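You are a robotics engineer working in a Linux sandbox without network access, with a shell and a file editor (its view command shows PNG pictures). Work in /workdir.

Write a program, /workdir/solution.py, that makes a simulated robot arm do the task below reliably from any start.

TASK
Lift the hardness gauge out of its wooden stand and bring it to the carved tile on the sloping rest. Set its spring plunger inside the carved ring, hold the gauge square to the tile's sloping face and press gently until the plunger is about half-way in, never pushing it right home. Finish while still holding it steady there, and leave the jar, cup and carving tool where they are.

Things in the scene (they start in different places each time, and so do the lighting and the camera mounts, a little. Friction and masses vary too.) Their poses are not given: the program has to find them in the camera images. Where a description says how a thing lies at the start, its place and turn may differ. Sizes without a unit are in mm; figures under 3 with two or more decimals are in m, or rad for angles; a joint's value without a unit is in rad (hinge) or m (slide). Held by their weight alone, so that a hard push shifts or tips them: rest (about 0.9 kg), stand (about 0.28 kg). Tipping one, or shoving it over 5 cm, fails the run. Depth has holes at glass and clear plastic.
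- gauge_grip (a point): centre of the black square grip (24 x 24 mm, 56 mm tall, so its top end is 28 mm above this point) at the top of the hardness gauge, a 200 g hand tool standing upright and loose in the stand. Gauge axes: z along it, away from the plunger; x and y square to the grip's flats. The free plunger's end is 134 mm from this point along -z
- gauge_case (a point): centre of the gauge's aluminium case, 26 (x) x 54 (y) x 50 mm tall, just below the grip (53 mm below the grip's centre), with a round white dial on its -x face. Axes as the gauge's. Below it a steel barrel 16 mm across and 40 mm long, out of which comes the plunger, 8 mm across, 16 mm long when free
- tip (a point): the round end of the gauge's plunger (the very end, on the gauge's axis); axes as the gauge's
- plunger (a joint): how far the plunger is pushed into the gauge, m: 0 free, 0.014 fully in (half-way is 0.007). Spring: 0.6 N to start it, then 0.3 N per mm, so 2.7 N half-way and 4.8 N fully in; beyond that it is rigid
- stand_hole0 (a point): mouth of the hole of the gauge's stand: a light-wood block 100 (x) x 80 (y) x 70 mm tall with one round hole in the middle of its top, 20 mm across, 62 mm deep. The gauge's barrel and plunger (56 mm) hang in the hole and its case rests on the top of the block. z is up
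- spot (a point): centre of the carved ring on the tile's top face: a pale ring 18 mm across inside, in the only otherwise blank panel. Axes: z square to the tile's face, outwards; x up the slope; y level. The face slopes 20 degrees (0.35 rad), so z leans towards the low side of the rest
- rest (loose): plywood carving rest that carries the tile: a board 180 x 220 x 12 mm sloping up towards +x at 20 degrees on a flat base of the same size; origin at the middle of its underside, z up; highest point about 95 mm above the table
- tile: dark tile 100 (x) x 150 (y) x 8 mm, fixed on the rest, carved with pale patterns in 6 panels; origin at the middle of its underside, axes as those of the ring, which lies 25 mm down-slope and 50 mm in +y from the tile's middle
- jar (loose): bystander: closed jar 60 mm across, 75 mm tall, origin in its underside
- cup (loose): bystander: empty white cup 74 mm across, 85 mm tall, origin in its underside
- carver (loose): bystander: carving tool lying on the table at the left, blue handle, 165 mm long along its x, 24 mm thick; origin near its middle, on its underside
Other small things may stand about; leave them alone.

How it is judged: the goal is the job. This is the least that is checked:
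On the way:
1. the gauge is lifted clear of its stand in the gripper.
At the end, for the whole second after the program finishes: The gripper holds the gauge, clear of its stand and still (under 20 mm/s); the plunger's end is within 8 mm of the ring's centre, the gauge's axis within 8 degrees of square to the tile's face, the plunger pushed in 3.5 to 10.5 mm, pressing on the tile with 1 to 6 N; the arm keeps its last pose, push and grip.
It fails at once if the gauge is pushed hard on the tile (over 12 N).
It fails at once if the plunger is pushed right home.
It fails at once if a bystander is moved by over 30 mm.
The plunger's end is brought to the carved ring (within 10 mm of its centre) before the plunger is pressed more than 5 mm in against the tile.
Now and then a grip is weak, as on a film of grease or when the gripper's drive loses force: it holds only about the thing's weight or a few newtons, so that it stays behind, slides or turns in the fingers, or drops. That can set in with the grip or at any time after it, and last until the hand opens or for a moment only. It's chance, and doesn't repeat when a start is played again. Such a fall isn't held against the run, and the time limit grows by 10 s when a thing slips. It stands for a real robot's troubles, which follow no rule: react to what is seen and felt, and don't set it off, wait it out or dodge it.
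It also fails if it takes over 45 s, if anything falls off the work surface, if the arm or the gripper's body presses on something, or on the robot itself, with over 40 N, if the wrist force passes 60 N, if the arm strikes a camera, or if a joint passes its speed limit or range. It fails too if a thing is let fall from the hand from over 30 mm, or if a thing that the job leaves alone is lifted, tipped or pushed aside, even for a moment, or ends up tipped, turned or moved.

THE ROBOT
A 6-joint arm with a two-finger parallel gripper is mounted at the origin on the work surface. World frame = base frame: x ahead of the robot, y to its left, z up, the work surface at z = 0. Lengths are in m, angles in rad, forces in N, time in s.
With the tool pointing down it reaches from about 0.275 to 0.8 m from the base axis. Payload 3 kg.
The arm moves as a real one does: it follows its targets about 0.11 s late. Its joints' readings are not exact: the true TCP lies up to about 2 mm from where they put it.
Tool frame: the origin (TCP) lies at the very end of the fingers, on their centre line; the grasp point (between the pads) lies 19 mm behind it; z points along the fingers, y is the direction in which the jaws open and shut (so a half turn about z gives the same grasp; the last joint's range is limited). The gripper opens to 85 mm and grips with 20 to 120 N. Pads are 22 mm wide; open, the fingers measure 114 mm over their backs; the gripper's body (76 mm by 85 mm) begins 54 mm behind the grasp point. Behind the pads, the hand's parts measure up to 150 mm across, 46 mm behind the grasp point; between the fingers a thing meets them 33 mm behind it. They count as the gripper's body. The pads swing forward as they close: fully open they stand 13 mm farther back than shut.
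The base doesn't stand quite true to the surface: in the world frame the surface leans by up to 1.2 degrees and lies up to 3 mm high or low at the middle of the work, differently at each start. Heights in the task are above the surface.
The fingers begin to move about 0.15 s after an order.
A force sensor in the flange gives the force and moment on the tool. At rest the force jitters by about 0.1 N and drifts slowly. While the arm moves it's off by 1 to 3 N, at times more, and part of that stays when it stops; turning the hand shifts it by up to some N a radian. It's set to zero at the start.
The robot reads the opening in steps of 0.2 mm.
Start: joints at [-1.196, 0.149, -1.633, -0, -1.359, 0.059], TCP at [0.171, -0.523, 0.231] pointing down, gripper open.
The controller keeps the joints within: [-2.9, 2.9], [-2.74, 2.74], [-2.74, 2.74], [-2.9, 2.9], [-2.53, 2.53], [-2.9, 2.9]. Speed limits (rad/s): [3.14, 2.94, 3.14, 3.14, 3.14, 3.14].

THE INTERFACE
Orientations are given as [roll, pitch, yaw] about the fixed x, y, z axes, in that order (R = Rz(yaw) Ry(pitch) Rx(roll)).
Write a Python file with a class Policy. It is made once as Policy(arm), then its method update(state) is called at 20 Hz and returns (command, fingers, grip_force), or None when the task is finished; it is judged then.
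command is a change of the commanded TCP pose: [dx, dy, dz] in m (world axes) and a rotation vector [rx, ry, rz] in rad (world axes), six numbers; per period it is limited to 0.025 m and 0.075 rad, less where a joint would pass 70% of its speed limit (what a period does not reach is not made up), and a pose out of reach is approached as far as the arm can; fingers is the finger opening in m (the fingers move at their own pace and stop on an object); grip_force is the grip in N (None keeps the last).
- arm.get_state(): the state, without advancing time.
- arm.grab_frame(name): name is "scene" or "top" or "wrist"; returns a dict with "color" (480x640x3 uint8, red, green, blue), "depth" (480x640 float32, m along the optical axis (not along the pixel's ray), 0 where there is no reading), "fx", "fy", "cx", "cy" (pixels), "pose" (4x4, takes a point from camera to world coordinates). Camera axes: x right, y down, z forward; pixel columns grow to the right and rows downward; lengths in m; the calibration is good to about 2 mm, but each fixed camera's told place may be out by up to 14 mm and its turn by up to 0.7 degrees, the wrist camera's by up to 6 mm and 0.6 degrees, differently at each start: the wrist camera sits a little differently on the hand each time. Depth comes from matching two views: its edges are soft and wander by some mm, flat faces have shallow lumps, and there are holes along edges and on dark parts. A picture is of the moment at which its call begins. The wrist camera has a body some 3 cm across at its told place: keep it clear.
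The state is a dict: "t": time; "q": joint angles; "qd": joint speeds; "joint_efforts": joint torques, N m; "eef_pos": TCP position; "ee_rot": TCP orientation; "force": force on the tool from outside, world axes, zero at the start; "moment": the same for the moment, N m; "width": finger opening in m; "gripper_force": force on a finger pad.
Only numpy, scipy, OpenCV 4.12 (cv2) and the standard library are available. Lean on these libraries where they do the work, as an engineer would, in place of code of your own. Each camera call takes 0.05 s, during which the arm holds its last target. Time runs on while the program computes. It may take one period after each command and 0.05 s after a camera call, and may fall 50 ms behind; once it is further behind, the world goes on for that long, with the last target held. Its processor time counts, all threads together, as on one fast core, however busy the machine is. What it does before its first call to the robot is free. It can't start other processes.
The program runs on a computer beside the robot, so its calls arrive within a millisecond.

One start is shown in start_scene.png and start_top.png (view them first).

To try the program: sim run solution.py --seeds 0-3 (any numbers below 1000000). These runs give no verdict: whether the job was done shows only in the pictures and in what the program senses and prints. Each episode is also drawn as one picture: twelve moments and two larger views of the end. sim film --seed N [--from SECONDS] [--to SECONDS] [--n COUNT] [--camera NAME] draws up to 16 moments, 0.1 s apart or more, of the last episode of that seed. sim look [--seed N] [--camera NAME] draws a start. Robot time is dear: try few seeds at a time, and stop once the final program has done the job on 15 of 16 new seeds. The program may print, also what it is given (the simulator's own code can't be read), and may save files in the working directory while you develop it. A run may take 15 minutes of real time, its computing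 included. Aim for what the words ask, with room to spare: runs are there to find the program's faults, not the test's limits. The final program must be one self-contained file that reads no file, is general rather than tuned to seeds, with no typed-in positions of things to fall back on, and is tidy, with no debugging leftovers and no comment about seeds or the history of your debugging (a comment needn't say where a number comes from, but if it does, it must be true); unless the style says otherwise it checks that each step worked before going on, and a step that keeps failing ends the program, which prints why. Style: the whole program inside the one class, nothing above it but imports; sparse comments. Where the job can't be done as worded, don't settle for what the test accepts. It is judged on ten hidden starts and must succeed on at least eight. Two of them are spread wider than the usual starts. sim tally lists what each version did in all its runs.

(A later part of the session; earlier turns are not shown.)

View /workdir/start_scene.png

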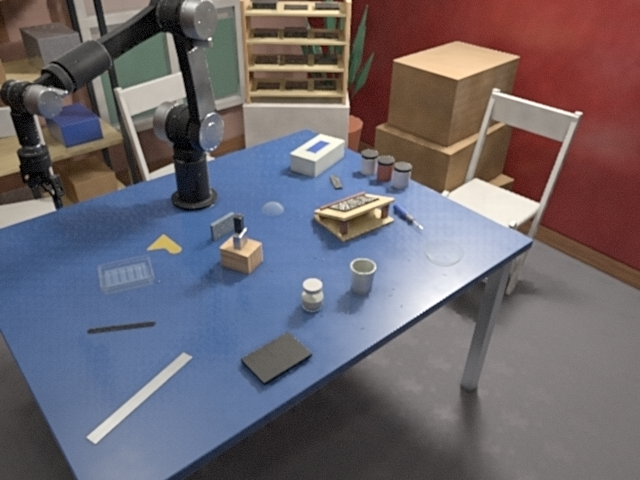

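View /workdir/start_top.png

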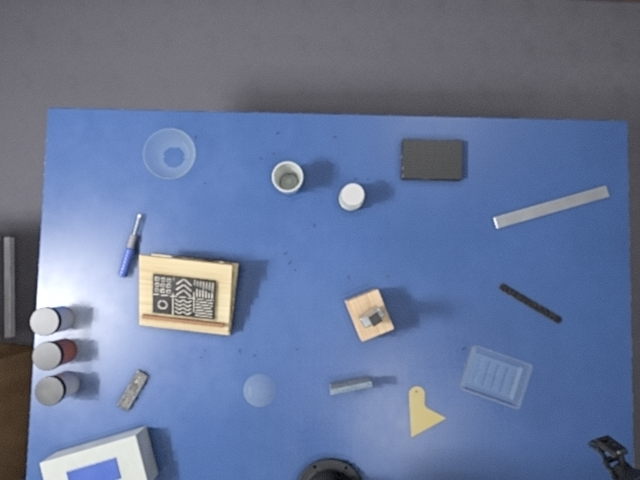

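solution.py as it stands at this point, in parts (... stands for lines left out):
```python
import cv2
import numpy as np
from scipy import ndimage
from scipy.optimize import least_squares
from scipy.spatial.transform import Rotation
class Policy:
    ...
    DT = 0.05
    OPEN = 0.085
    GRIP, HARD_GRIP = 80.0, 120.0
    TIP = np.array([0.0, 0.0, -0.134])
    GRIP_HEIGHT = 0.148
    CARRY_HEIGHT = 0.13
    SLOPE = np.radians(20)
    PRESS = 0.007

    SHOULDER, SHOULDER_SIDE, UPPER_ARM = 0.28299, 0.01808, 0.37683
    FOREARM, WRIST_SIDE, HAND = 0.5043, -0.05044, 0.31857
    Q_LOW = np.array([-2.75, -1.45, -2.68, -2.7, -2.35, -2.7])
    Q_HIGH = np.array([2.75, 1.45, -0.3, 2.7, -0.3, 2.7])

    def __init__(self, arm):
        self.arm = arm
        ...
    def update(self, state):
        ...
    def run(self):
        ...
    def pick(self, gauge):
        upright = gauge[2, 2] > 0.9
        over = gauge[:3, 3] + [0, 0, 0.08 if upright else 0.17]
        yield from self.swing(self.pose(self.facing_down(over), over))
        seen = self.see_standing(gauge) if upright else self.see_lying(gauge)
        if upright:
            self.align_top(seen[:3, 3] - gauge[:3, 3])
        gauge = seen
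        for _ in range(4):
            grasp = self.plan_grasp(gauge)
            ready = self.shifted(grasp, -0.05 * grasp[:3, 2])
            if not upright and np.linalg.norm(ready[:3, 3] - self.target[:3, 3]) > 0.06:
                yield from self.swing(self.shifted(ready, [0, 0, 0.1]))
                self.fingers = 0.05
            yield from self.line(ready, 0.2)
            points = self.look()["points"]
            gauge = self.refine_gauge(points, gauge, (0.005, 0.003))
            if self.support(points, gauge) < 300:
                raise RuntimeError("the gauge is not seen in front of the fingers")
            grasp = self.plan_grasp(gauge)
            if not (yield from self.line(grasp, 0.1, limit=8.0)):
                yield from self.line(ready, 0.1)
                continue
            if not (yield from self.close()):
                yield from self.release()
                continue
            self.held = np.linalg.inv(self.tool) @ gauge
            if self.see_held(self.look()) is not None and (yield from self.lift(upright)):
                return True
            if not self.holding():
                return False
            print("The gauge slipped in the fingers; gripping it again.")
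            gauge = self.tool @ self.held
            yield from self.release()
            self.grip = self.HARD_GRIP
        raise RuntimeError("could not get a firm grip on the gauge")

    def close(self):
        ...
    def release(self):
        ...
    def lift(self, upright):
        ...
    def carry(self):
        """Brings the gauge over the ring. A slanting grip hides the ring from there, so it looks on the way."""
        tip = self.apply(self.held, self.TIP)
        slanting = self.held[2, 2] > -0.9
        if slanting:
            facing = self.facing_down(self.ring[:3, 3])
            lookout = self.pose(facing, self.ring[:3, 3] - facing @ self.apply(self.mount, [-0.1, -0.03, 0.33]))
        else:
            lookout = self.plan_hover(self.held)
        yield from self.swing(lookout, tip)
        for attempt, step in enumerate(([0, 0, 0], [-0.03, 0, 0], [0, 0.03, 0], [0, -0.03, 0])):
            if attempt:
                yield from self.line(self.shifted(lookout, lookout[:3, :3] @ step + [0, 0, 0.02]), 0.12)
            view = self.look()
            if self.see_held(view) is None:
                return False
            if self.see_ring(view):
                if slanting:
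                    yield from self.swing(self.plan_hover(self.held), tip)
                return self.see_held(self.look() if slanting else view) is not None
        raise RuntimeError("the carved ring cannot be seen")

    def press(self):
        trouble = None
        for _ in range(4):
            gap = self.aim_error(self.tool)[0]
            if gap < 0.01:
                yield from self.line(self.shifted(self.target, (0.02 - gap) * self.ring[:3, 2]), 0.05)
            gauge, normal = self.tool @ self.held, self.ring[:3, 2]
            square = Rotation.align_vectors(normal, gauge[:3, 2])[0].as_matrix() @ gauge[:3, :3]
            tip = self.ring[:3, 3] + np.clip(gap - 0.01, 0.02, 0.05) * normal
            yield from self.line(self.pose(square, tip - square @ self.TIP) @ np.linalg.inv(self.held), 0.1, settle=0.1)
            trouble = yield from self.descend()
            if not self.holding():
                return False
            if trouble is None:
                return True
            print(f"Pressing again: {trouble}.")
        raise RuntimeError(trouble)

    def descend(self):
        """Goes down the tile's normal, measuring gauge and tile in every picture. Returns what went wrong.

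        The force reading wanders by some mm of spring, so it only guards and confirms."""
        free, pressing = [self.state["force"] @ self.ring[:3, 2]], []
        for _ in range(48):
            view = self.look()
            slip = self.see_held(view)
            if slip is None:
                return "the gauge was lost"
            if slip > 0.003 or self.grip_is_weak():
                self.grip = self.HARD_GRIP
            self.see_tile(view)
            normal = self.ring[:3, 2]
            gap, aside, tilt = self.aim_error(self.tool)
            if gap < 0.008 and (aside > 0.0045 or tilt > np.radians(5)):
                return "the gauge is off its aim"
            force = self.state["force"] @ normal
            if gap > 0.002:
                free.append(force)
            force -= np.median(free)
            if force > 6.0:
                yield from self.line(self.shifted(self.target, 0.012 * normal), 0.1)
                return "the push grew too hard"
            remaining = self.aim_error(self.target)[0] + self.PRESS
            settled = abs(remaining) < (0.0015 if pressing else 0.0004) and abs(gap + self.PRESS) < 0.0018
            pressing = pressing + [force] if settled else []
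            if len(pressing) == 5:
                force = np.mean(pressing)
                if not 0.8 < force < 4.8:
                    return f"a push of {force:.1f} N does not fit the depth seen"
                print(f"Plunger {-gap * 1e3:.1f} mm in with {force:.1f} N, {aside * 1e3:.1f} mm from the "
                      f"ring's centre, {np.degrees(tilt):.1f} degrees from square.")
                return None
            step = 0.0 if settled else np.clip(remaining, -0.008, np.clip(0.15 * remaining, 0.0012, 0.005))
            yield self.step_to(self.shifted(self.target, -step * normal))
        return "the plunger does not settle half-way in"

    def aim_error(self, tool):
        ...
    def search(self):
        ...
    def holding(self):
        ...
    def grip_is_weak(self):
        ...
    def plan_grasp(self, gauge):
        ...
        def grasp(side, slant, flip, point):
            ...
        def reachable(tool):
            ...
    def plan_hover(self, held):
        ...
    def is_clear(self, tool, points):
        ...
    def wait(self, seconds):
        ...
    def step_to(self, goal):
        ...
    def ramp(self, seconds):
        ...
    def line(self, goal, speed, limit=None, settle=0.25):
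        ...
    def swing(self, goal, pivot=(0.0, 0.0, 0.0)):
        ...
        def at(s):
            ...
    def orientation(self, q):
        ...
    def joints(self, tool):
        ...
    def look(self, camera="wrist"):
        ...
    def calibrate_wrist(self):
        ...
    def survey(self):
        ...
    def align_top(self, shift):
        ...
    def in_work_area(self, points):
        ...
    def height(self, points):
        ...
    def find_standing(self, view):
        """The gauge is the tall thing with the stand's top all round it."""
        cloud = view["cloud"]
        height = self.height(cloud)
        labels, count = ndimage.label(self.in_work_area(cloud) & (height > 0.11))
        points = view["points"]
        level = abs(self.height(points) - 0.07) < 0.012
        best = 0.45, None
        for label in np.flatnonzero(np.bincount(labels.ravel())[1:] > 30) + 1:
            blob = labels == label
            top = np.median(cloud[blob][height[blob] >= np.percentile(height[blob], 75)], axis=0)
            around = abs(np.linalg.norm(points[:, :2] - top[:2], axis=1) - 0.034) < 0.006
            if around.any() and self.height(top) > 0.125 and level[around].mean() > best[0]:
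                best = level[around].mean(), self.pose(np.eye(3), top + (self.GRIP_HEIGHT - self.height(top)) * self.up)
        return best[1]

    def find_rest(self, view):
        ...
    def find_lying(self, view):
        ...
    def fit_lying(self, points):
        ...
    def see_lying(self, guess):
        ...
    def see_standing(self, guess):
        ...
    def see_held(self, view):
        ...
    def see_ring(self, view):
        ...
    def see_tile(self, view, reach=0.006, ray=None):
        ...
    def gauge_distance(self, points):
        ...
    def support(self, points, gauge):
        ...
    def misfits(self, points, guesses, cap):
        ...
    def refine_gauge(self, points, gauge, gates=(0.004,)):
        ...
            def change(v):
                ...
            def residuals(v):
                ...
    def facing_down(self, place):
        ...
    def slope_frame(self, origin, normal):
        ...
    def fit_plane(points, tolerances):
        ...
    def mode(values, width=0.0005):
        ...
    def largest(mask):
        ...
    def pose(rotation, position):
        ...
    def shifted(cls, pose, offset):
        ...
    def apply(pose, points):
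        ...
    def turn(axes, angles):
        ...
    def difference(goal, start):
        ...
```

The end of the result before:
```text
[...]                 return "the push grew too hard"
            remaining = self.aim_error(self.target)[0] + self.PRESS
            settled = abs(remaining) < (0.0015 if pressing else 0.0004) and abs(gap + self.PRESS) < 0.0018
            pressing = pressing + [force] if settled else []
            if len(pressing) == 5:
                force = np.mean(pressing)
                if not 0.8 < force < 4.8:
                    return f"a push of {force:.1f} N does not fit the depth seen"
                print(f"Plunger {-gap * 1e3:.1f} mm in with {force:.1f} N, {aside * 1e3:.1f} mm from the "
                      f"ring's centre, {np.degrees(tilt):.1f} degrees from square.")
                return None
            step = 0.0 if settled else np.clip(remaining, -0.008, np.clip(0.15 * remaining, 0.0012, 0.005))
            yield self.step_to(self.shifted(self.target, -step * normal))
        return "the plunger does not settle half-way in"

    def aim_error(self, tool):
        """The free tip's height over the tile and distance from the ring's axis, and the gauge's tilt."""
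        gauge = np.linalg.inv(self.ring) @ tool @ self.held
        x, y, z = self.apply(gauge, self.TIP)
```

```bash
cd /workdir; python3 - <<'E'
s=open('solution.py').read()
def rep(a,b):
    global s
    assert s.count(a)==1,a
    s=s.replace(a,b)
rep('''            if self.see_ring(view):
                if slanting:
                    yield from self.swing(self.plan_hover(self.held), tip)
                return self.see_held(self.look() if slanting else view) is not None
        raise RuntimeError("the carved ring cannot be seen")
''','''            if self.see_ring(view):
                break
        else:
            raise RuntimeError("the carved ring cannot be seen")
        if slanting:
            yield from self.swing(self.plan_hover(self.held), tip)
            self.see_held(self.look())
        return self.holding()
''')
rep('''        free, pressing = [self.state["force"] @ self.ring[:3, 2]], []
        for _ in range(48):''','''        free, pressing, depth = [self.state["force"] @ self.ring[:3, 2]], [], self.PRESS
        for _ in range(55):''')
rep('''[0] + self.PRESS
            settled = abs(remaining) < (0.0015 if pressing else 0.0004) and abs(gap + self.PRESS) < 0.0018
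            pressing = pressing + [force] if settled else []
            if len(pressing) == 5:
''','''[0] + depth
            settled = abs(remaining) < (0.0015 if pressing else 0.0004)
            pressing = pressing + [force] if settled else []
            if len(pressing) == 5 and abs(gap + self.PRESS) > 0.0011:
                depth, pressing = np.clip(depth + 0.7 * (gap + self.PRESS), 0.005, 0.009), []
            if len(pressing) == 5:
''')
rep("labels, count = ndimage.label(self.in_work_area(cloud) & (height > 0.11))","labels = ndimage.label(self.in_work_area(cloud) & (height > 0.11))[0]")
rep('''        trouble = None
        for _ in range(4):''','''        for _ in range(4):''')
rep('''        The force reading wanders by some mm of spring, so it only guards and confirms."""''','''        The force reading wanders by about 1 N, or 3 mm of spring, so it only guards and confirms."""''')
open('solution.py','w').write(s)
E
sim run solution.py --seeds 100-107
```

```text
seed 100: ran (13.96 s, 0.06 s of it while the program computed)
  peaks (forces smoothed over 0.04 s; joint_speed as a share of its limit): {'wrist_N': 12.63, 'joint_speed': 0.4}
  printed:
    Plunger 6.3 mm in with 2.7 N, 0.0 mm from the ring's centre, 0.1 degrees from square.
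seed 101: ran (13.86 s, 0.06 s of it while the program computed)
  peaks (forces smoothed over 0.04 s; joint_speed as a share of its limit): {'wrist_N': 11.78, 'joint_speed': 0.25}
  printed:
    Plunger 6.2 mm in with 2.0 N, 0.4 mm from the ring's centre, 0.4 degrees from square.
seed 102: ran (14.26 s, 0.06 s of it while the program computed)
  peaks (forces smoothed over 0.04 s; joint_speed as a share of its limit): {'wrist_N': 11.93, 'joint_speed': 0.45}
  printed:
    Plunger 6.4 mm in with 2.6 N, 0.4 mm from the ring's centre, 0.6 degrees from square.
seed 103: ran (14.41 s, 0.06 s of it while the program computed)
  peaks (forces smoothed over 0.04 s; joint_speed as a share of its limit): {'wrist_N': 10.26, 'joint_speed': 0.25}
  printed:
    Plunger 6.3 mm in with 1.4 N, 0.2 mm from the ring's centre, 0.6 degrees from square.
seed 104: ran (20.66 s, 0.06 s of it while the program computed)
  peaks (forces smoothed over 0.04 s; joint_speed as a share of its limit): {'wrist_N': 14.55, 'joint_speed': 0.31}
  printed:
    The gauge slipped in the fingers; gripping it again.
    Plunger 6.4 mm in with 1.9 N, 0.6 mm from the ring's centre, 0.0 degrees from square.
seed 105: ran (14.75 s, 0.05 s of it while the program computed)
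  peaks (forces smoothed over 0.04 s; joint_speed as a share of its limit): {'wrist_N': 10.55, 'joint_speed': 0.27}
  printed:
    Plunger 6.2 mm in with 2.0 N, 0.5 mm from the ring's centre, 0.4 degrees from square.
seed 106: ran (17.86 s, 0.06 s of it while the program computed)
  peaks (forces smoothed over 0.04 s; joint_speed as a share of its limit): {'wrist_N': 19.68, 'joint_speed': 0.25}
  printed:
    The gauge slipped in the fingers; gripping it again.
    Plunger 6.3 mm in with 2.7 N, 0.3 mm from the ring's centre, 0.2 degrees from square.
seed 107: ran (14.81 s, 0.06 s of it while the program computed)
  peaks (forces smoothed over 0.04 s; joint_speed as a share of its limit): {'wrist_N': 12.43, 'joint_speed': 0.26}
  printed:
    Plunger 6.2 mm in with 2.7 N, 0.5 mm from the ring's centre, 0.3 degrees from square.
seed 100 drawn, picture: /workdir/pics/film_30_100.png
seed 101 drawn, picture: /workdir/pics/film_30_101.png
seed 102 drawn, picture: /workdir/pics/film_30_102.png
seed 103 drawn, picture: /workdir/pics/film_30_103.png
seed 104 drawn, picture: /workdir/pics/film_30_104.png
seed 105 drawn, picture: /workdir/pics/film_30_105.png
seed 106 drawn, picture: /workdir/pics/film_30_106.png
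seed 107 drawn, picture: /workdir/pics/film_30_107.png
8 run
```

```bash
cd /workdir; cat > dev/ends.py <<'E'
import cv2,numpy as np,sys,glob
f=sorted(glob.glob(sys.argv[1]))
im=[cv2.resize(cv2.imread(p)[675+130:675+330,220:460],(480,400),interpolation=cv2.INTER_CUBIC) for p in f]
cv2.imwrite('dev/m.png',np.vstack([np.hstack(im[i:i+4]) for i in range(0,len(im),4)]))
E
python3 dev/ends.py 'pics/film_30_*'
```

View /workdir/dev/m.png

View /workdir/pics/film_30_106.png

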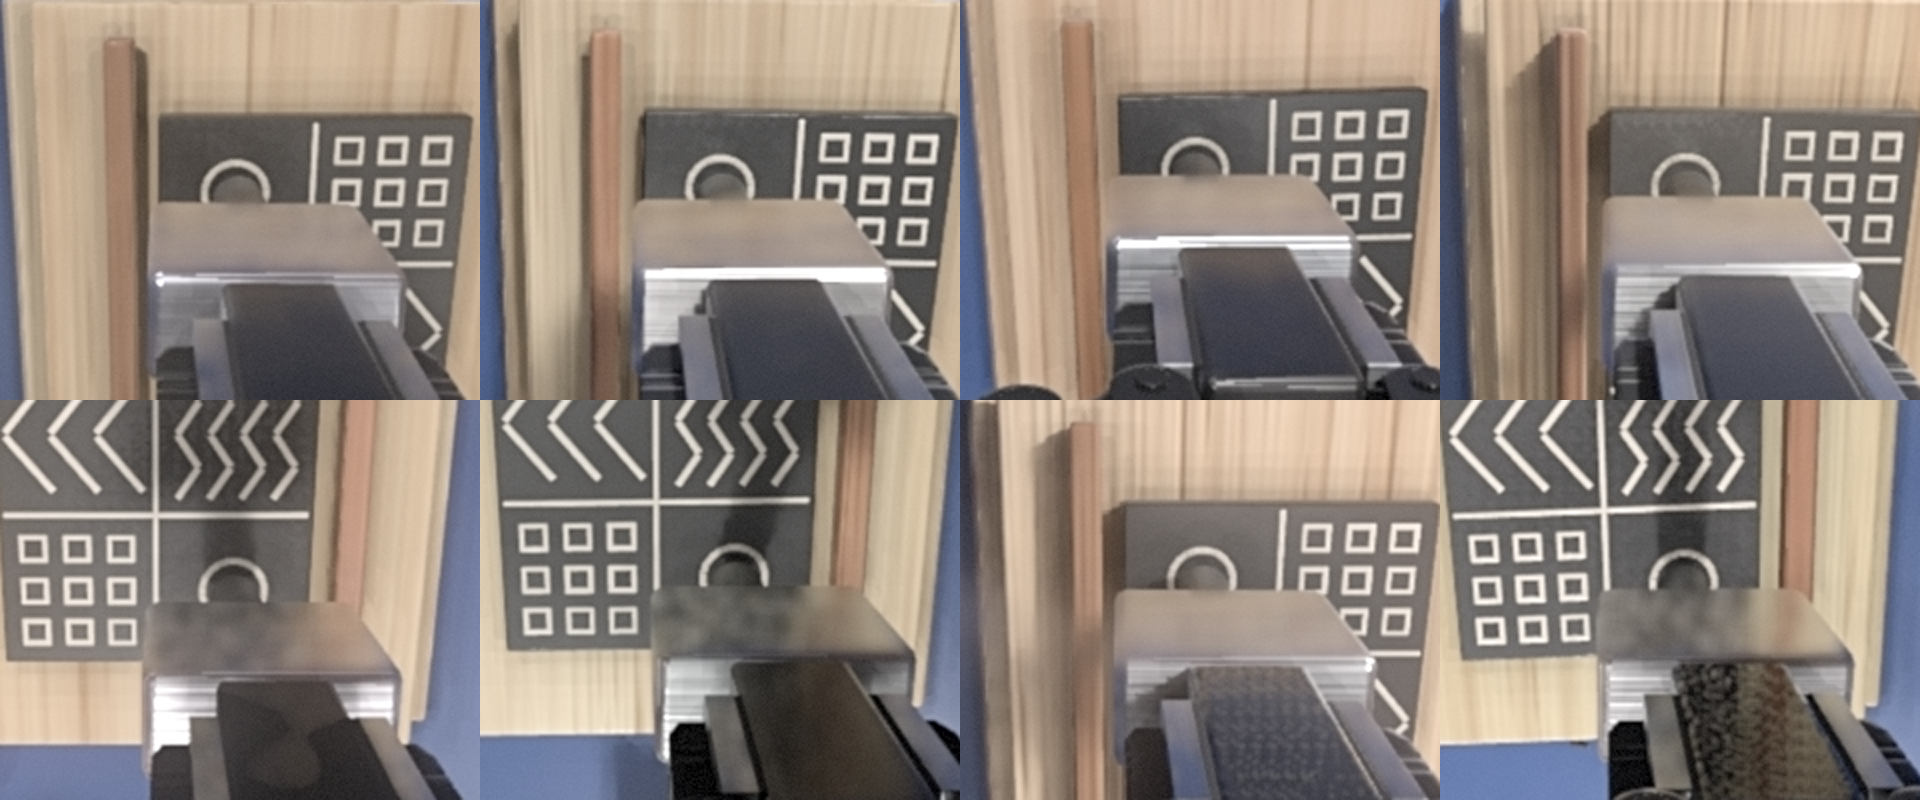

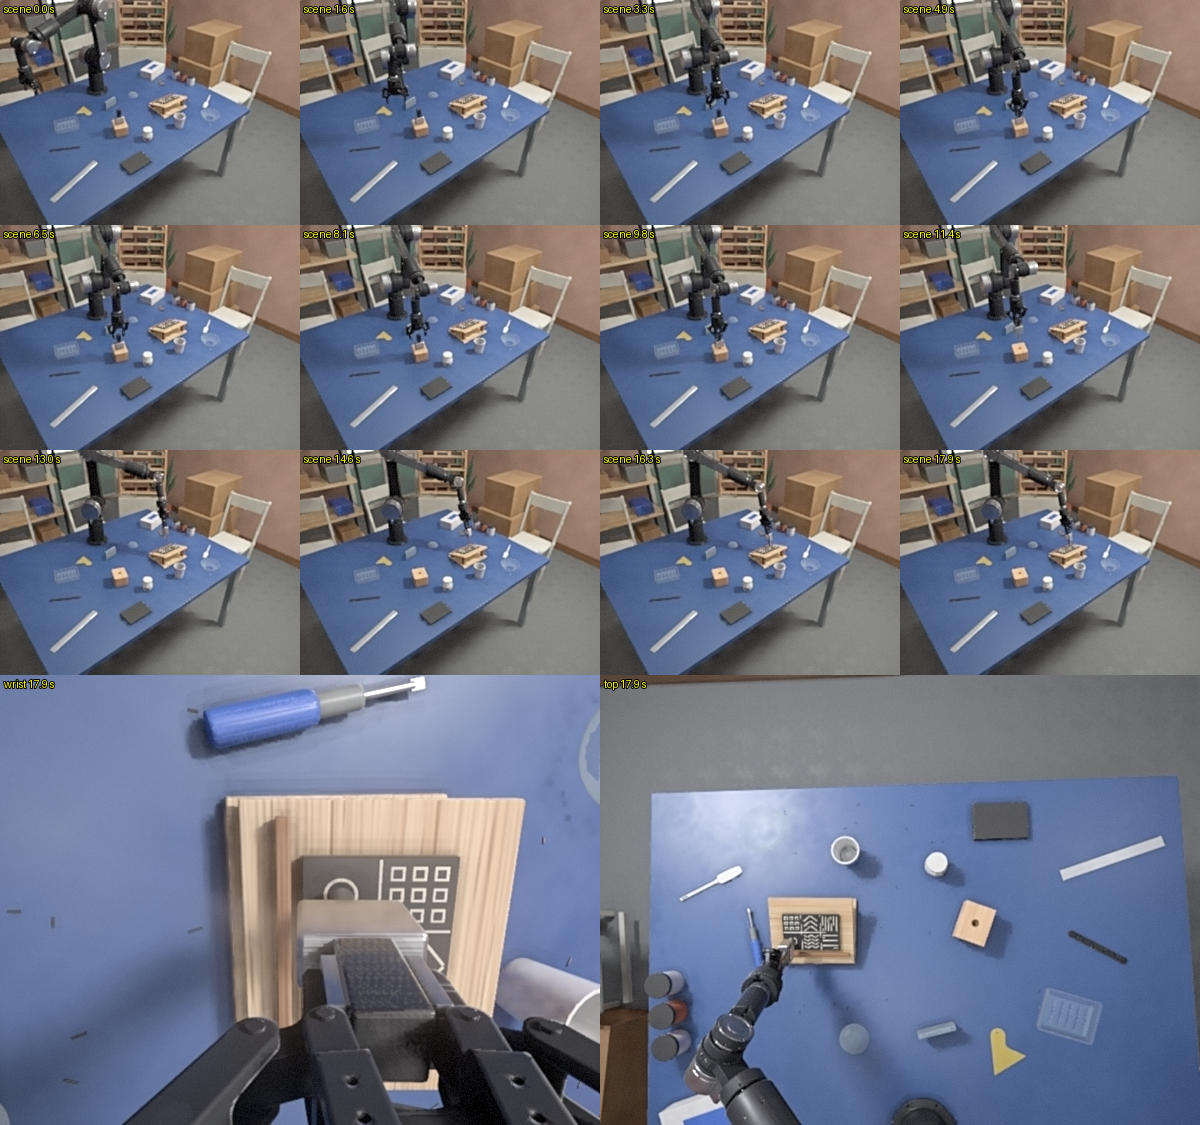

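```bash
cd /workdir; python3 - <<'E'
s=open('solution.py').read()
s=s.replace("    PRESS = 0.007\n","    PRESS = 0.007\n    SHORTFALL = 0.0007  # the arm stops about this far short when pressing\n")
s=s.replace('''        free, pressing, depth = [self.state["force"] @ self.ring[:3, 2]], [], self.PRESS
''','''        free, pressing = [self.state["force"] @ self.ring[:3, 2]], []
        depth = self.PRESS + self.SHORTFALL
''').replace("0.005, 0.009), []","0.005, 0.0095), []")
open('solution.py','w').write(s)
E
sim run solution.py --seeds 200-207 | grep -v drawn
```

```text
seed 200: ran (16.47 s, 0.07 s of it while the program computed)
  peaks (forces smoothed over 0.04 s; joint_speed as a share of its limit): {'wrist_N': 15.48, 'joint_speed': 0.26}
  printed:
    Plunger 7.0 mm in with 3.0 N, 1.4 mm from the ring's centre, 0.2 degrees from square.
seed 201: ran (15.51 s, 0.06 s of it while the program computed)
  peaks (forces smoothed over 0.04 s; joint_speed as a share of its limit): {'wrist_N': 12.1, 'joint_speed': 0.25}
  printed:
    Plunger 6.9 mm in with 2.7 N, 1.5 mm from the ring's centre, 0.8 degrees from square.
seed 202: ran (14.82 s, 0.07 s of it while the program computed)
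  peaks (forces smoothed over 0.04 s; joint_speed as a share of its limit): {'wrist_N': 8.49, 'joint_speed': 0.28}
  printed:
    Plunger 7.1 mm in with 3.0 N, 0.9 mm from the ring's centre, 0.5 degrees from square.
seed 203: ran (16.07 s, 0.07 s of it while the program computed)
  peaks (forces smoothed over 0.04 s; joint_speed as a share of its limit): {'wrist_N': 11.67, 'joint_speed': 0.26}
  printed:
    Plunger 6.8 mm in with 2.3 N, 1.0 mm from the ring's centre, 0.3 degrees from square.
seed 204: ran (16.12 s, 0.07 s of it while the program computed)
  peaks (forces smoothed over 0.04 s; joint_speed as a share of its limit): {'wrist_N': 15.2, 'joint_speed': 0.26}
  printed:
    Plunger 6.8 mm in with 2.3 N, 1.8 mm from the ring's centre, 0.4 degrees from square.
seed 205: ran (15.81 s, 0.06 s of it while the program computed)
  peaks (forces smoothed over 0.04 s; joint_speed as a share of its limit): {'wrist_N': 11.81, 'joint_speed': 0.22}
  printed:
    Plunger 6.9 mm in with 2.0 N, 0.6 mm from the ring's centre, 0.1 degrees from square.
seed 206: ran (14.16 s, 0.06 s of it while the program computed)
  peaks (forces smoothed over 0.04 s; joint_speed as a share of its limit): {'wrist_N': 11.46, 'joint_speed': 0.45}
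  printed:
    Plunger 6.8 mm in with 2.6 N, 0.1 mm from the ring's centre, 0.4 degrees from square.
seed 207: ran (14.47 s, 0.07 s of it while the program computed)
  peaks (forces smoothed over 0.04 s; joint_speed as a share of its limit): {'wrist_N': 10.15, 'joint_speed': 0.28}
  printed:
    Plunger 7.2 mm in with 2.7 N, 0.6 mm from the ring's centre, 0.2 degrees from square.
8 run
```

```bash
cd /workdir; sim run solution.py --seeds 208-215 | grep -v drawn; python3 dev/ends.py 'pics/film_*_2[01][0-9].png'; sim tally | tail -8
```

View /workdir/dev/m.png

```text
seed 208: ran (15.27 s, 0.07 s of it while the program computed)
  peaks (forces smoothed over 0.04 s; joint_speed as a share of its limit): {'wrist_N': 15.9, 'joint_speed': 0.26}
  printed:
    Plunger 7.0 mm in with 3.0 N, 0.4 mm from the ring's centre, 0.2 degrees from square.
seed 209: ran (13.57 s, 0.07 s of it while the program computed)
  peaks (forces smoothed over 0.04 s; joint_speed as a share of its limit): {'wrist_N': 9.71, 'joint_speed': 0.26}
  printed:
    Plunger 6.9 mm in with 3.3 N, 0.7 mm from the ring's centre, 0.3 degrees from square.
seed 210: ran (14.22 s, 0.07 s of it while the program computed)
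  peaks (forces smoothed over 0.04 s; joint_speed as a share of its limit): {'wrist_N': 9.5, 'joint_speed': 0.28}
  printed:
    Plunger 6.8 mm in with 2.7 N, 0.5 mm from the ring's centre, 0.2 degrees from square.
seed 211: ran (16.12 s, 0.07 s of it while the program computed)
  peaks (forces smoothed over 0.04 s; joint_speed as a share of its limit): {'wrist_N': 12.29, 'joint_speed': 0.26}
  printed:
    Plunger 6.8 mm in with 2.6 N, 0.5 mm from the ring's centre, 0.1 degrees from square.
seed 212: ran (14.1 s, 0.05 s of it while the program computed)
  peaks (forces smoothed over 0.04 s; joint_speed as a share of its limit): {'wrist_N': 7.39, 'joint_speed': 0.26}
  printed:
    Plunger 6.8 mm in with 2.6 N, 0.2 mm from the ring's centre, 0.5 degrees from square.
seed 213: ran (14.3 s, 0.05 s of it while the program computed)
  peaks (forces smoothed over 0.04 s; joint_speed as a share of its limit): {'wrist_N': 9.97, 'joint_speed': 0.26}
  printed:
    Plunger 6.9 mm in with 2.1 N, 0.3 mm from the ring's centre, 0.1 degrees from square.
seed 214: ran (15.2 s)
  peaks (forces smoothed over 0.04 s; joint_speed as a share of its limit): {'wrist_N': 12.3, 'joint_speed': 0.28}
  printed:
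    Plunger 6.6 mm in with 2.3 N, 0.3 mm from the ring's centre, 0.1 degrees from square.
seed 215: ran (14.75 s, 0.05 s of it while the program computed)
  peaks (forces smoothed over 0.04 s; joint_speed as a share of its limit): {'wrist_N': 11.88, 'joint_speed': 0.31}
  printed:
    Plunger 6.9 mm in with 2.2 N, 0.6 mm from the ring's centre, 0.3 degrees from square.
8 run
version 2, dev/ex.py: 2 runs, on seeds 0-1; peak wrist force 10 N, highest fall 0 mm, largest shift of a thing to be left alone 0 mm
version 3, dev/t.py: 3 runs, on seeds 2-4; peak wrist force 14 N, highest fall 0 mm, largest shift of a thing to be left alone 0 mm
version 4, dev/t.py: 2 runs, on seeds 4-5; peak wrist force 12 N, highest fall 0 mm, largest shift of a thing to be left alone 0 mm
version 5, dev/td.py: 3 runs, on seeds 6-8; peak wrist force 12 N, highest fall 117 mm, largest shift of a thing to be left alone 0 mm
version 6, dev/td.py: 3 runs, on seeds 6,8-9; peak wrist force 15 N, highest fall 105 mm, largest shift of a thing to be left alone 0 mm
version 7, dev/td.py: 3 runs, on seeds 8-10; peak wrist force 21 N, highest fall 107 mm, largest shift of a thing to be left alone 0 mm
version 8, solution.py: 8 runs, on seeds 100-107; peak wrist force 20 N, highest fall 0 mm, largest shift of a thing to be left alone 0 mm
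version 9, solution.py as it stands: 16 runs, on seeds 200-215; peak wrist force 16 N, highest fall 0 mm, largest shift of a thing to be left alone 0 mm
```

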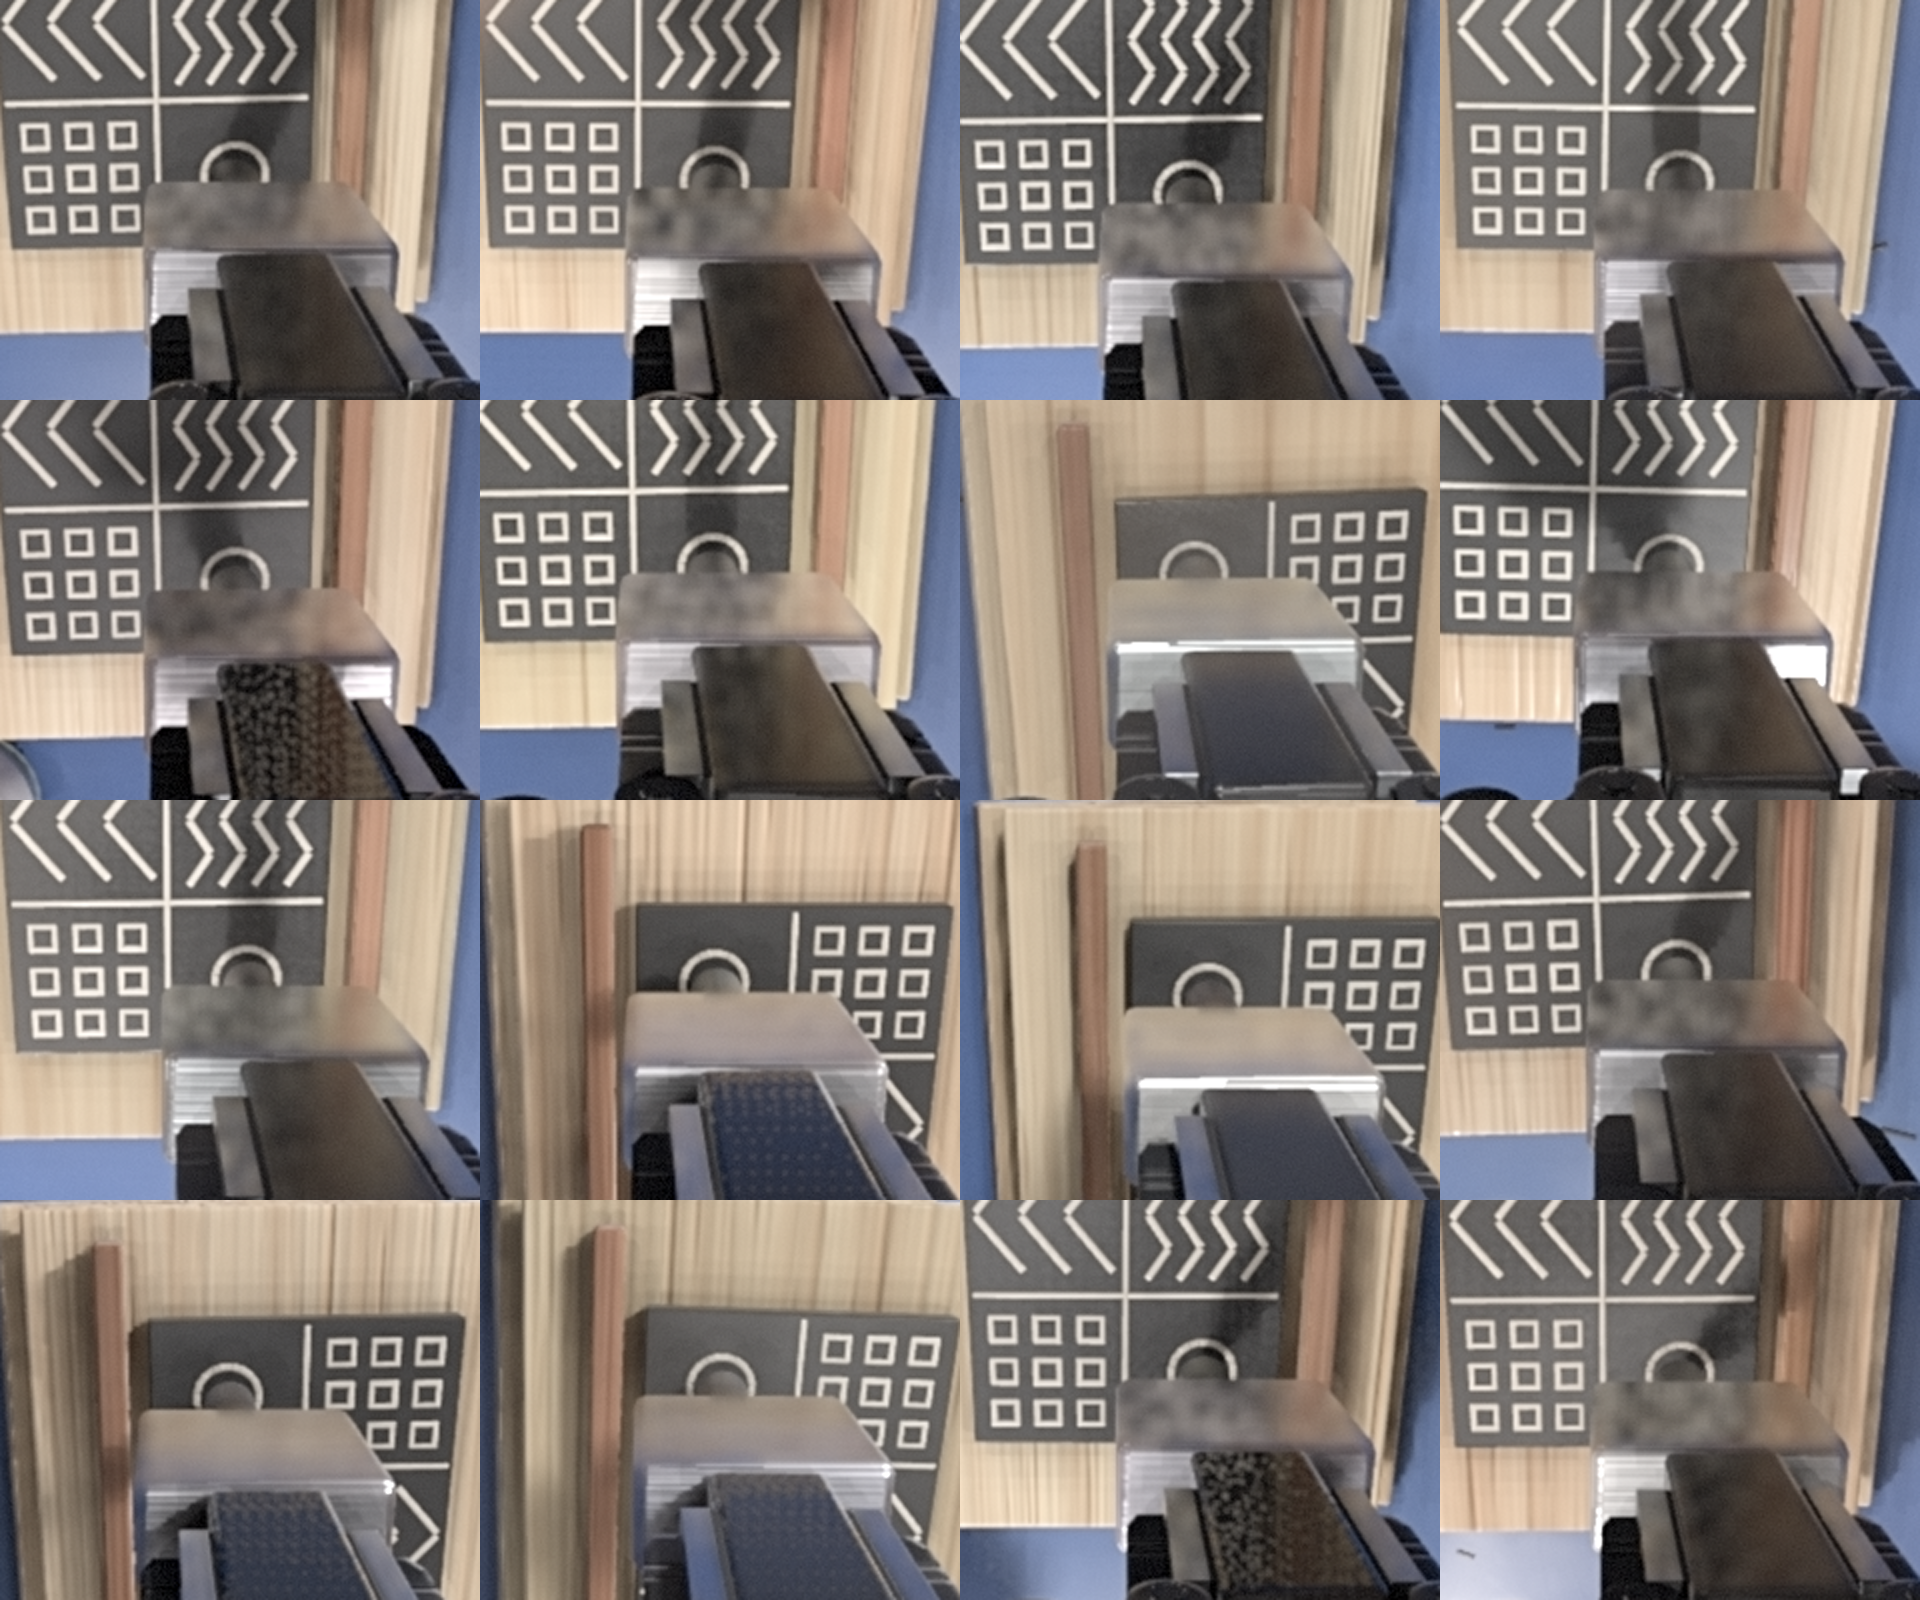

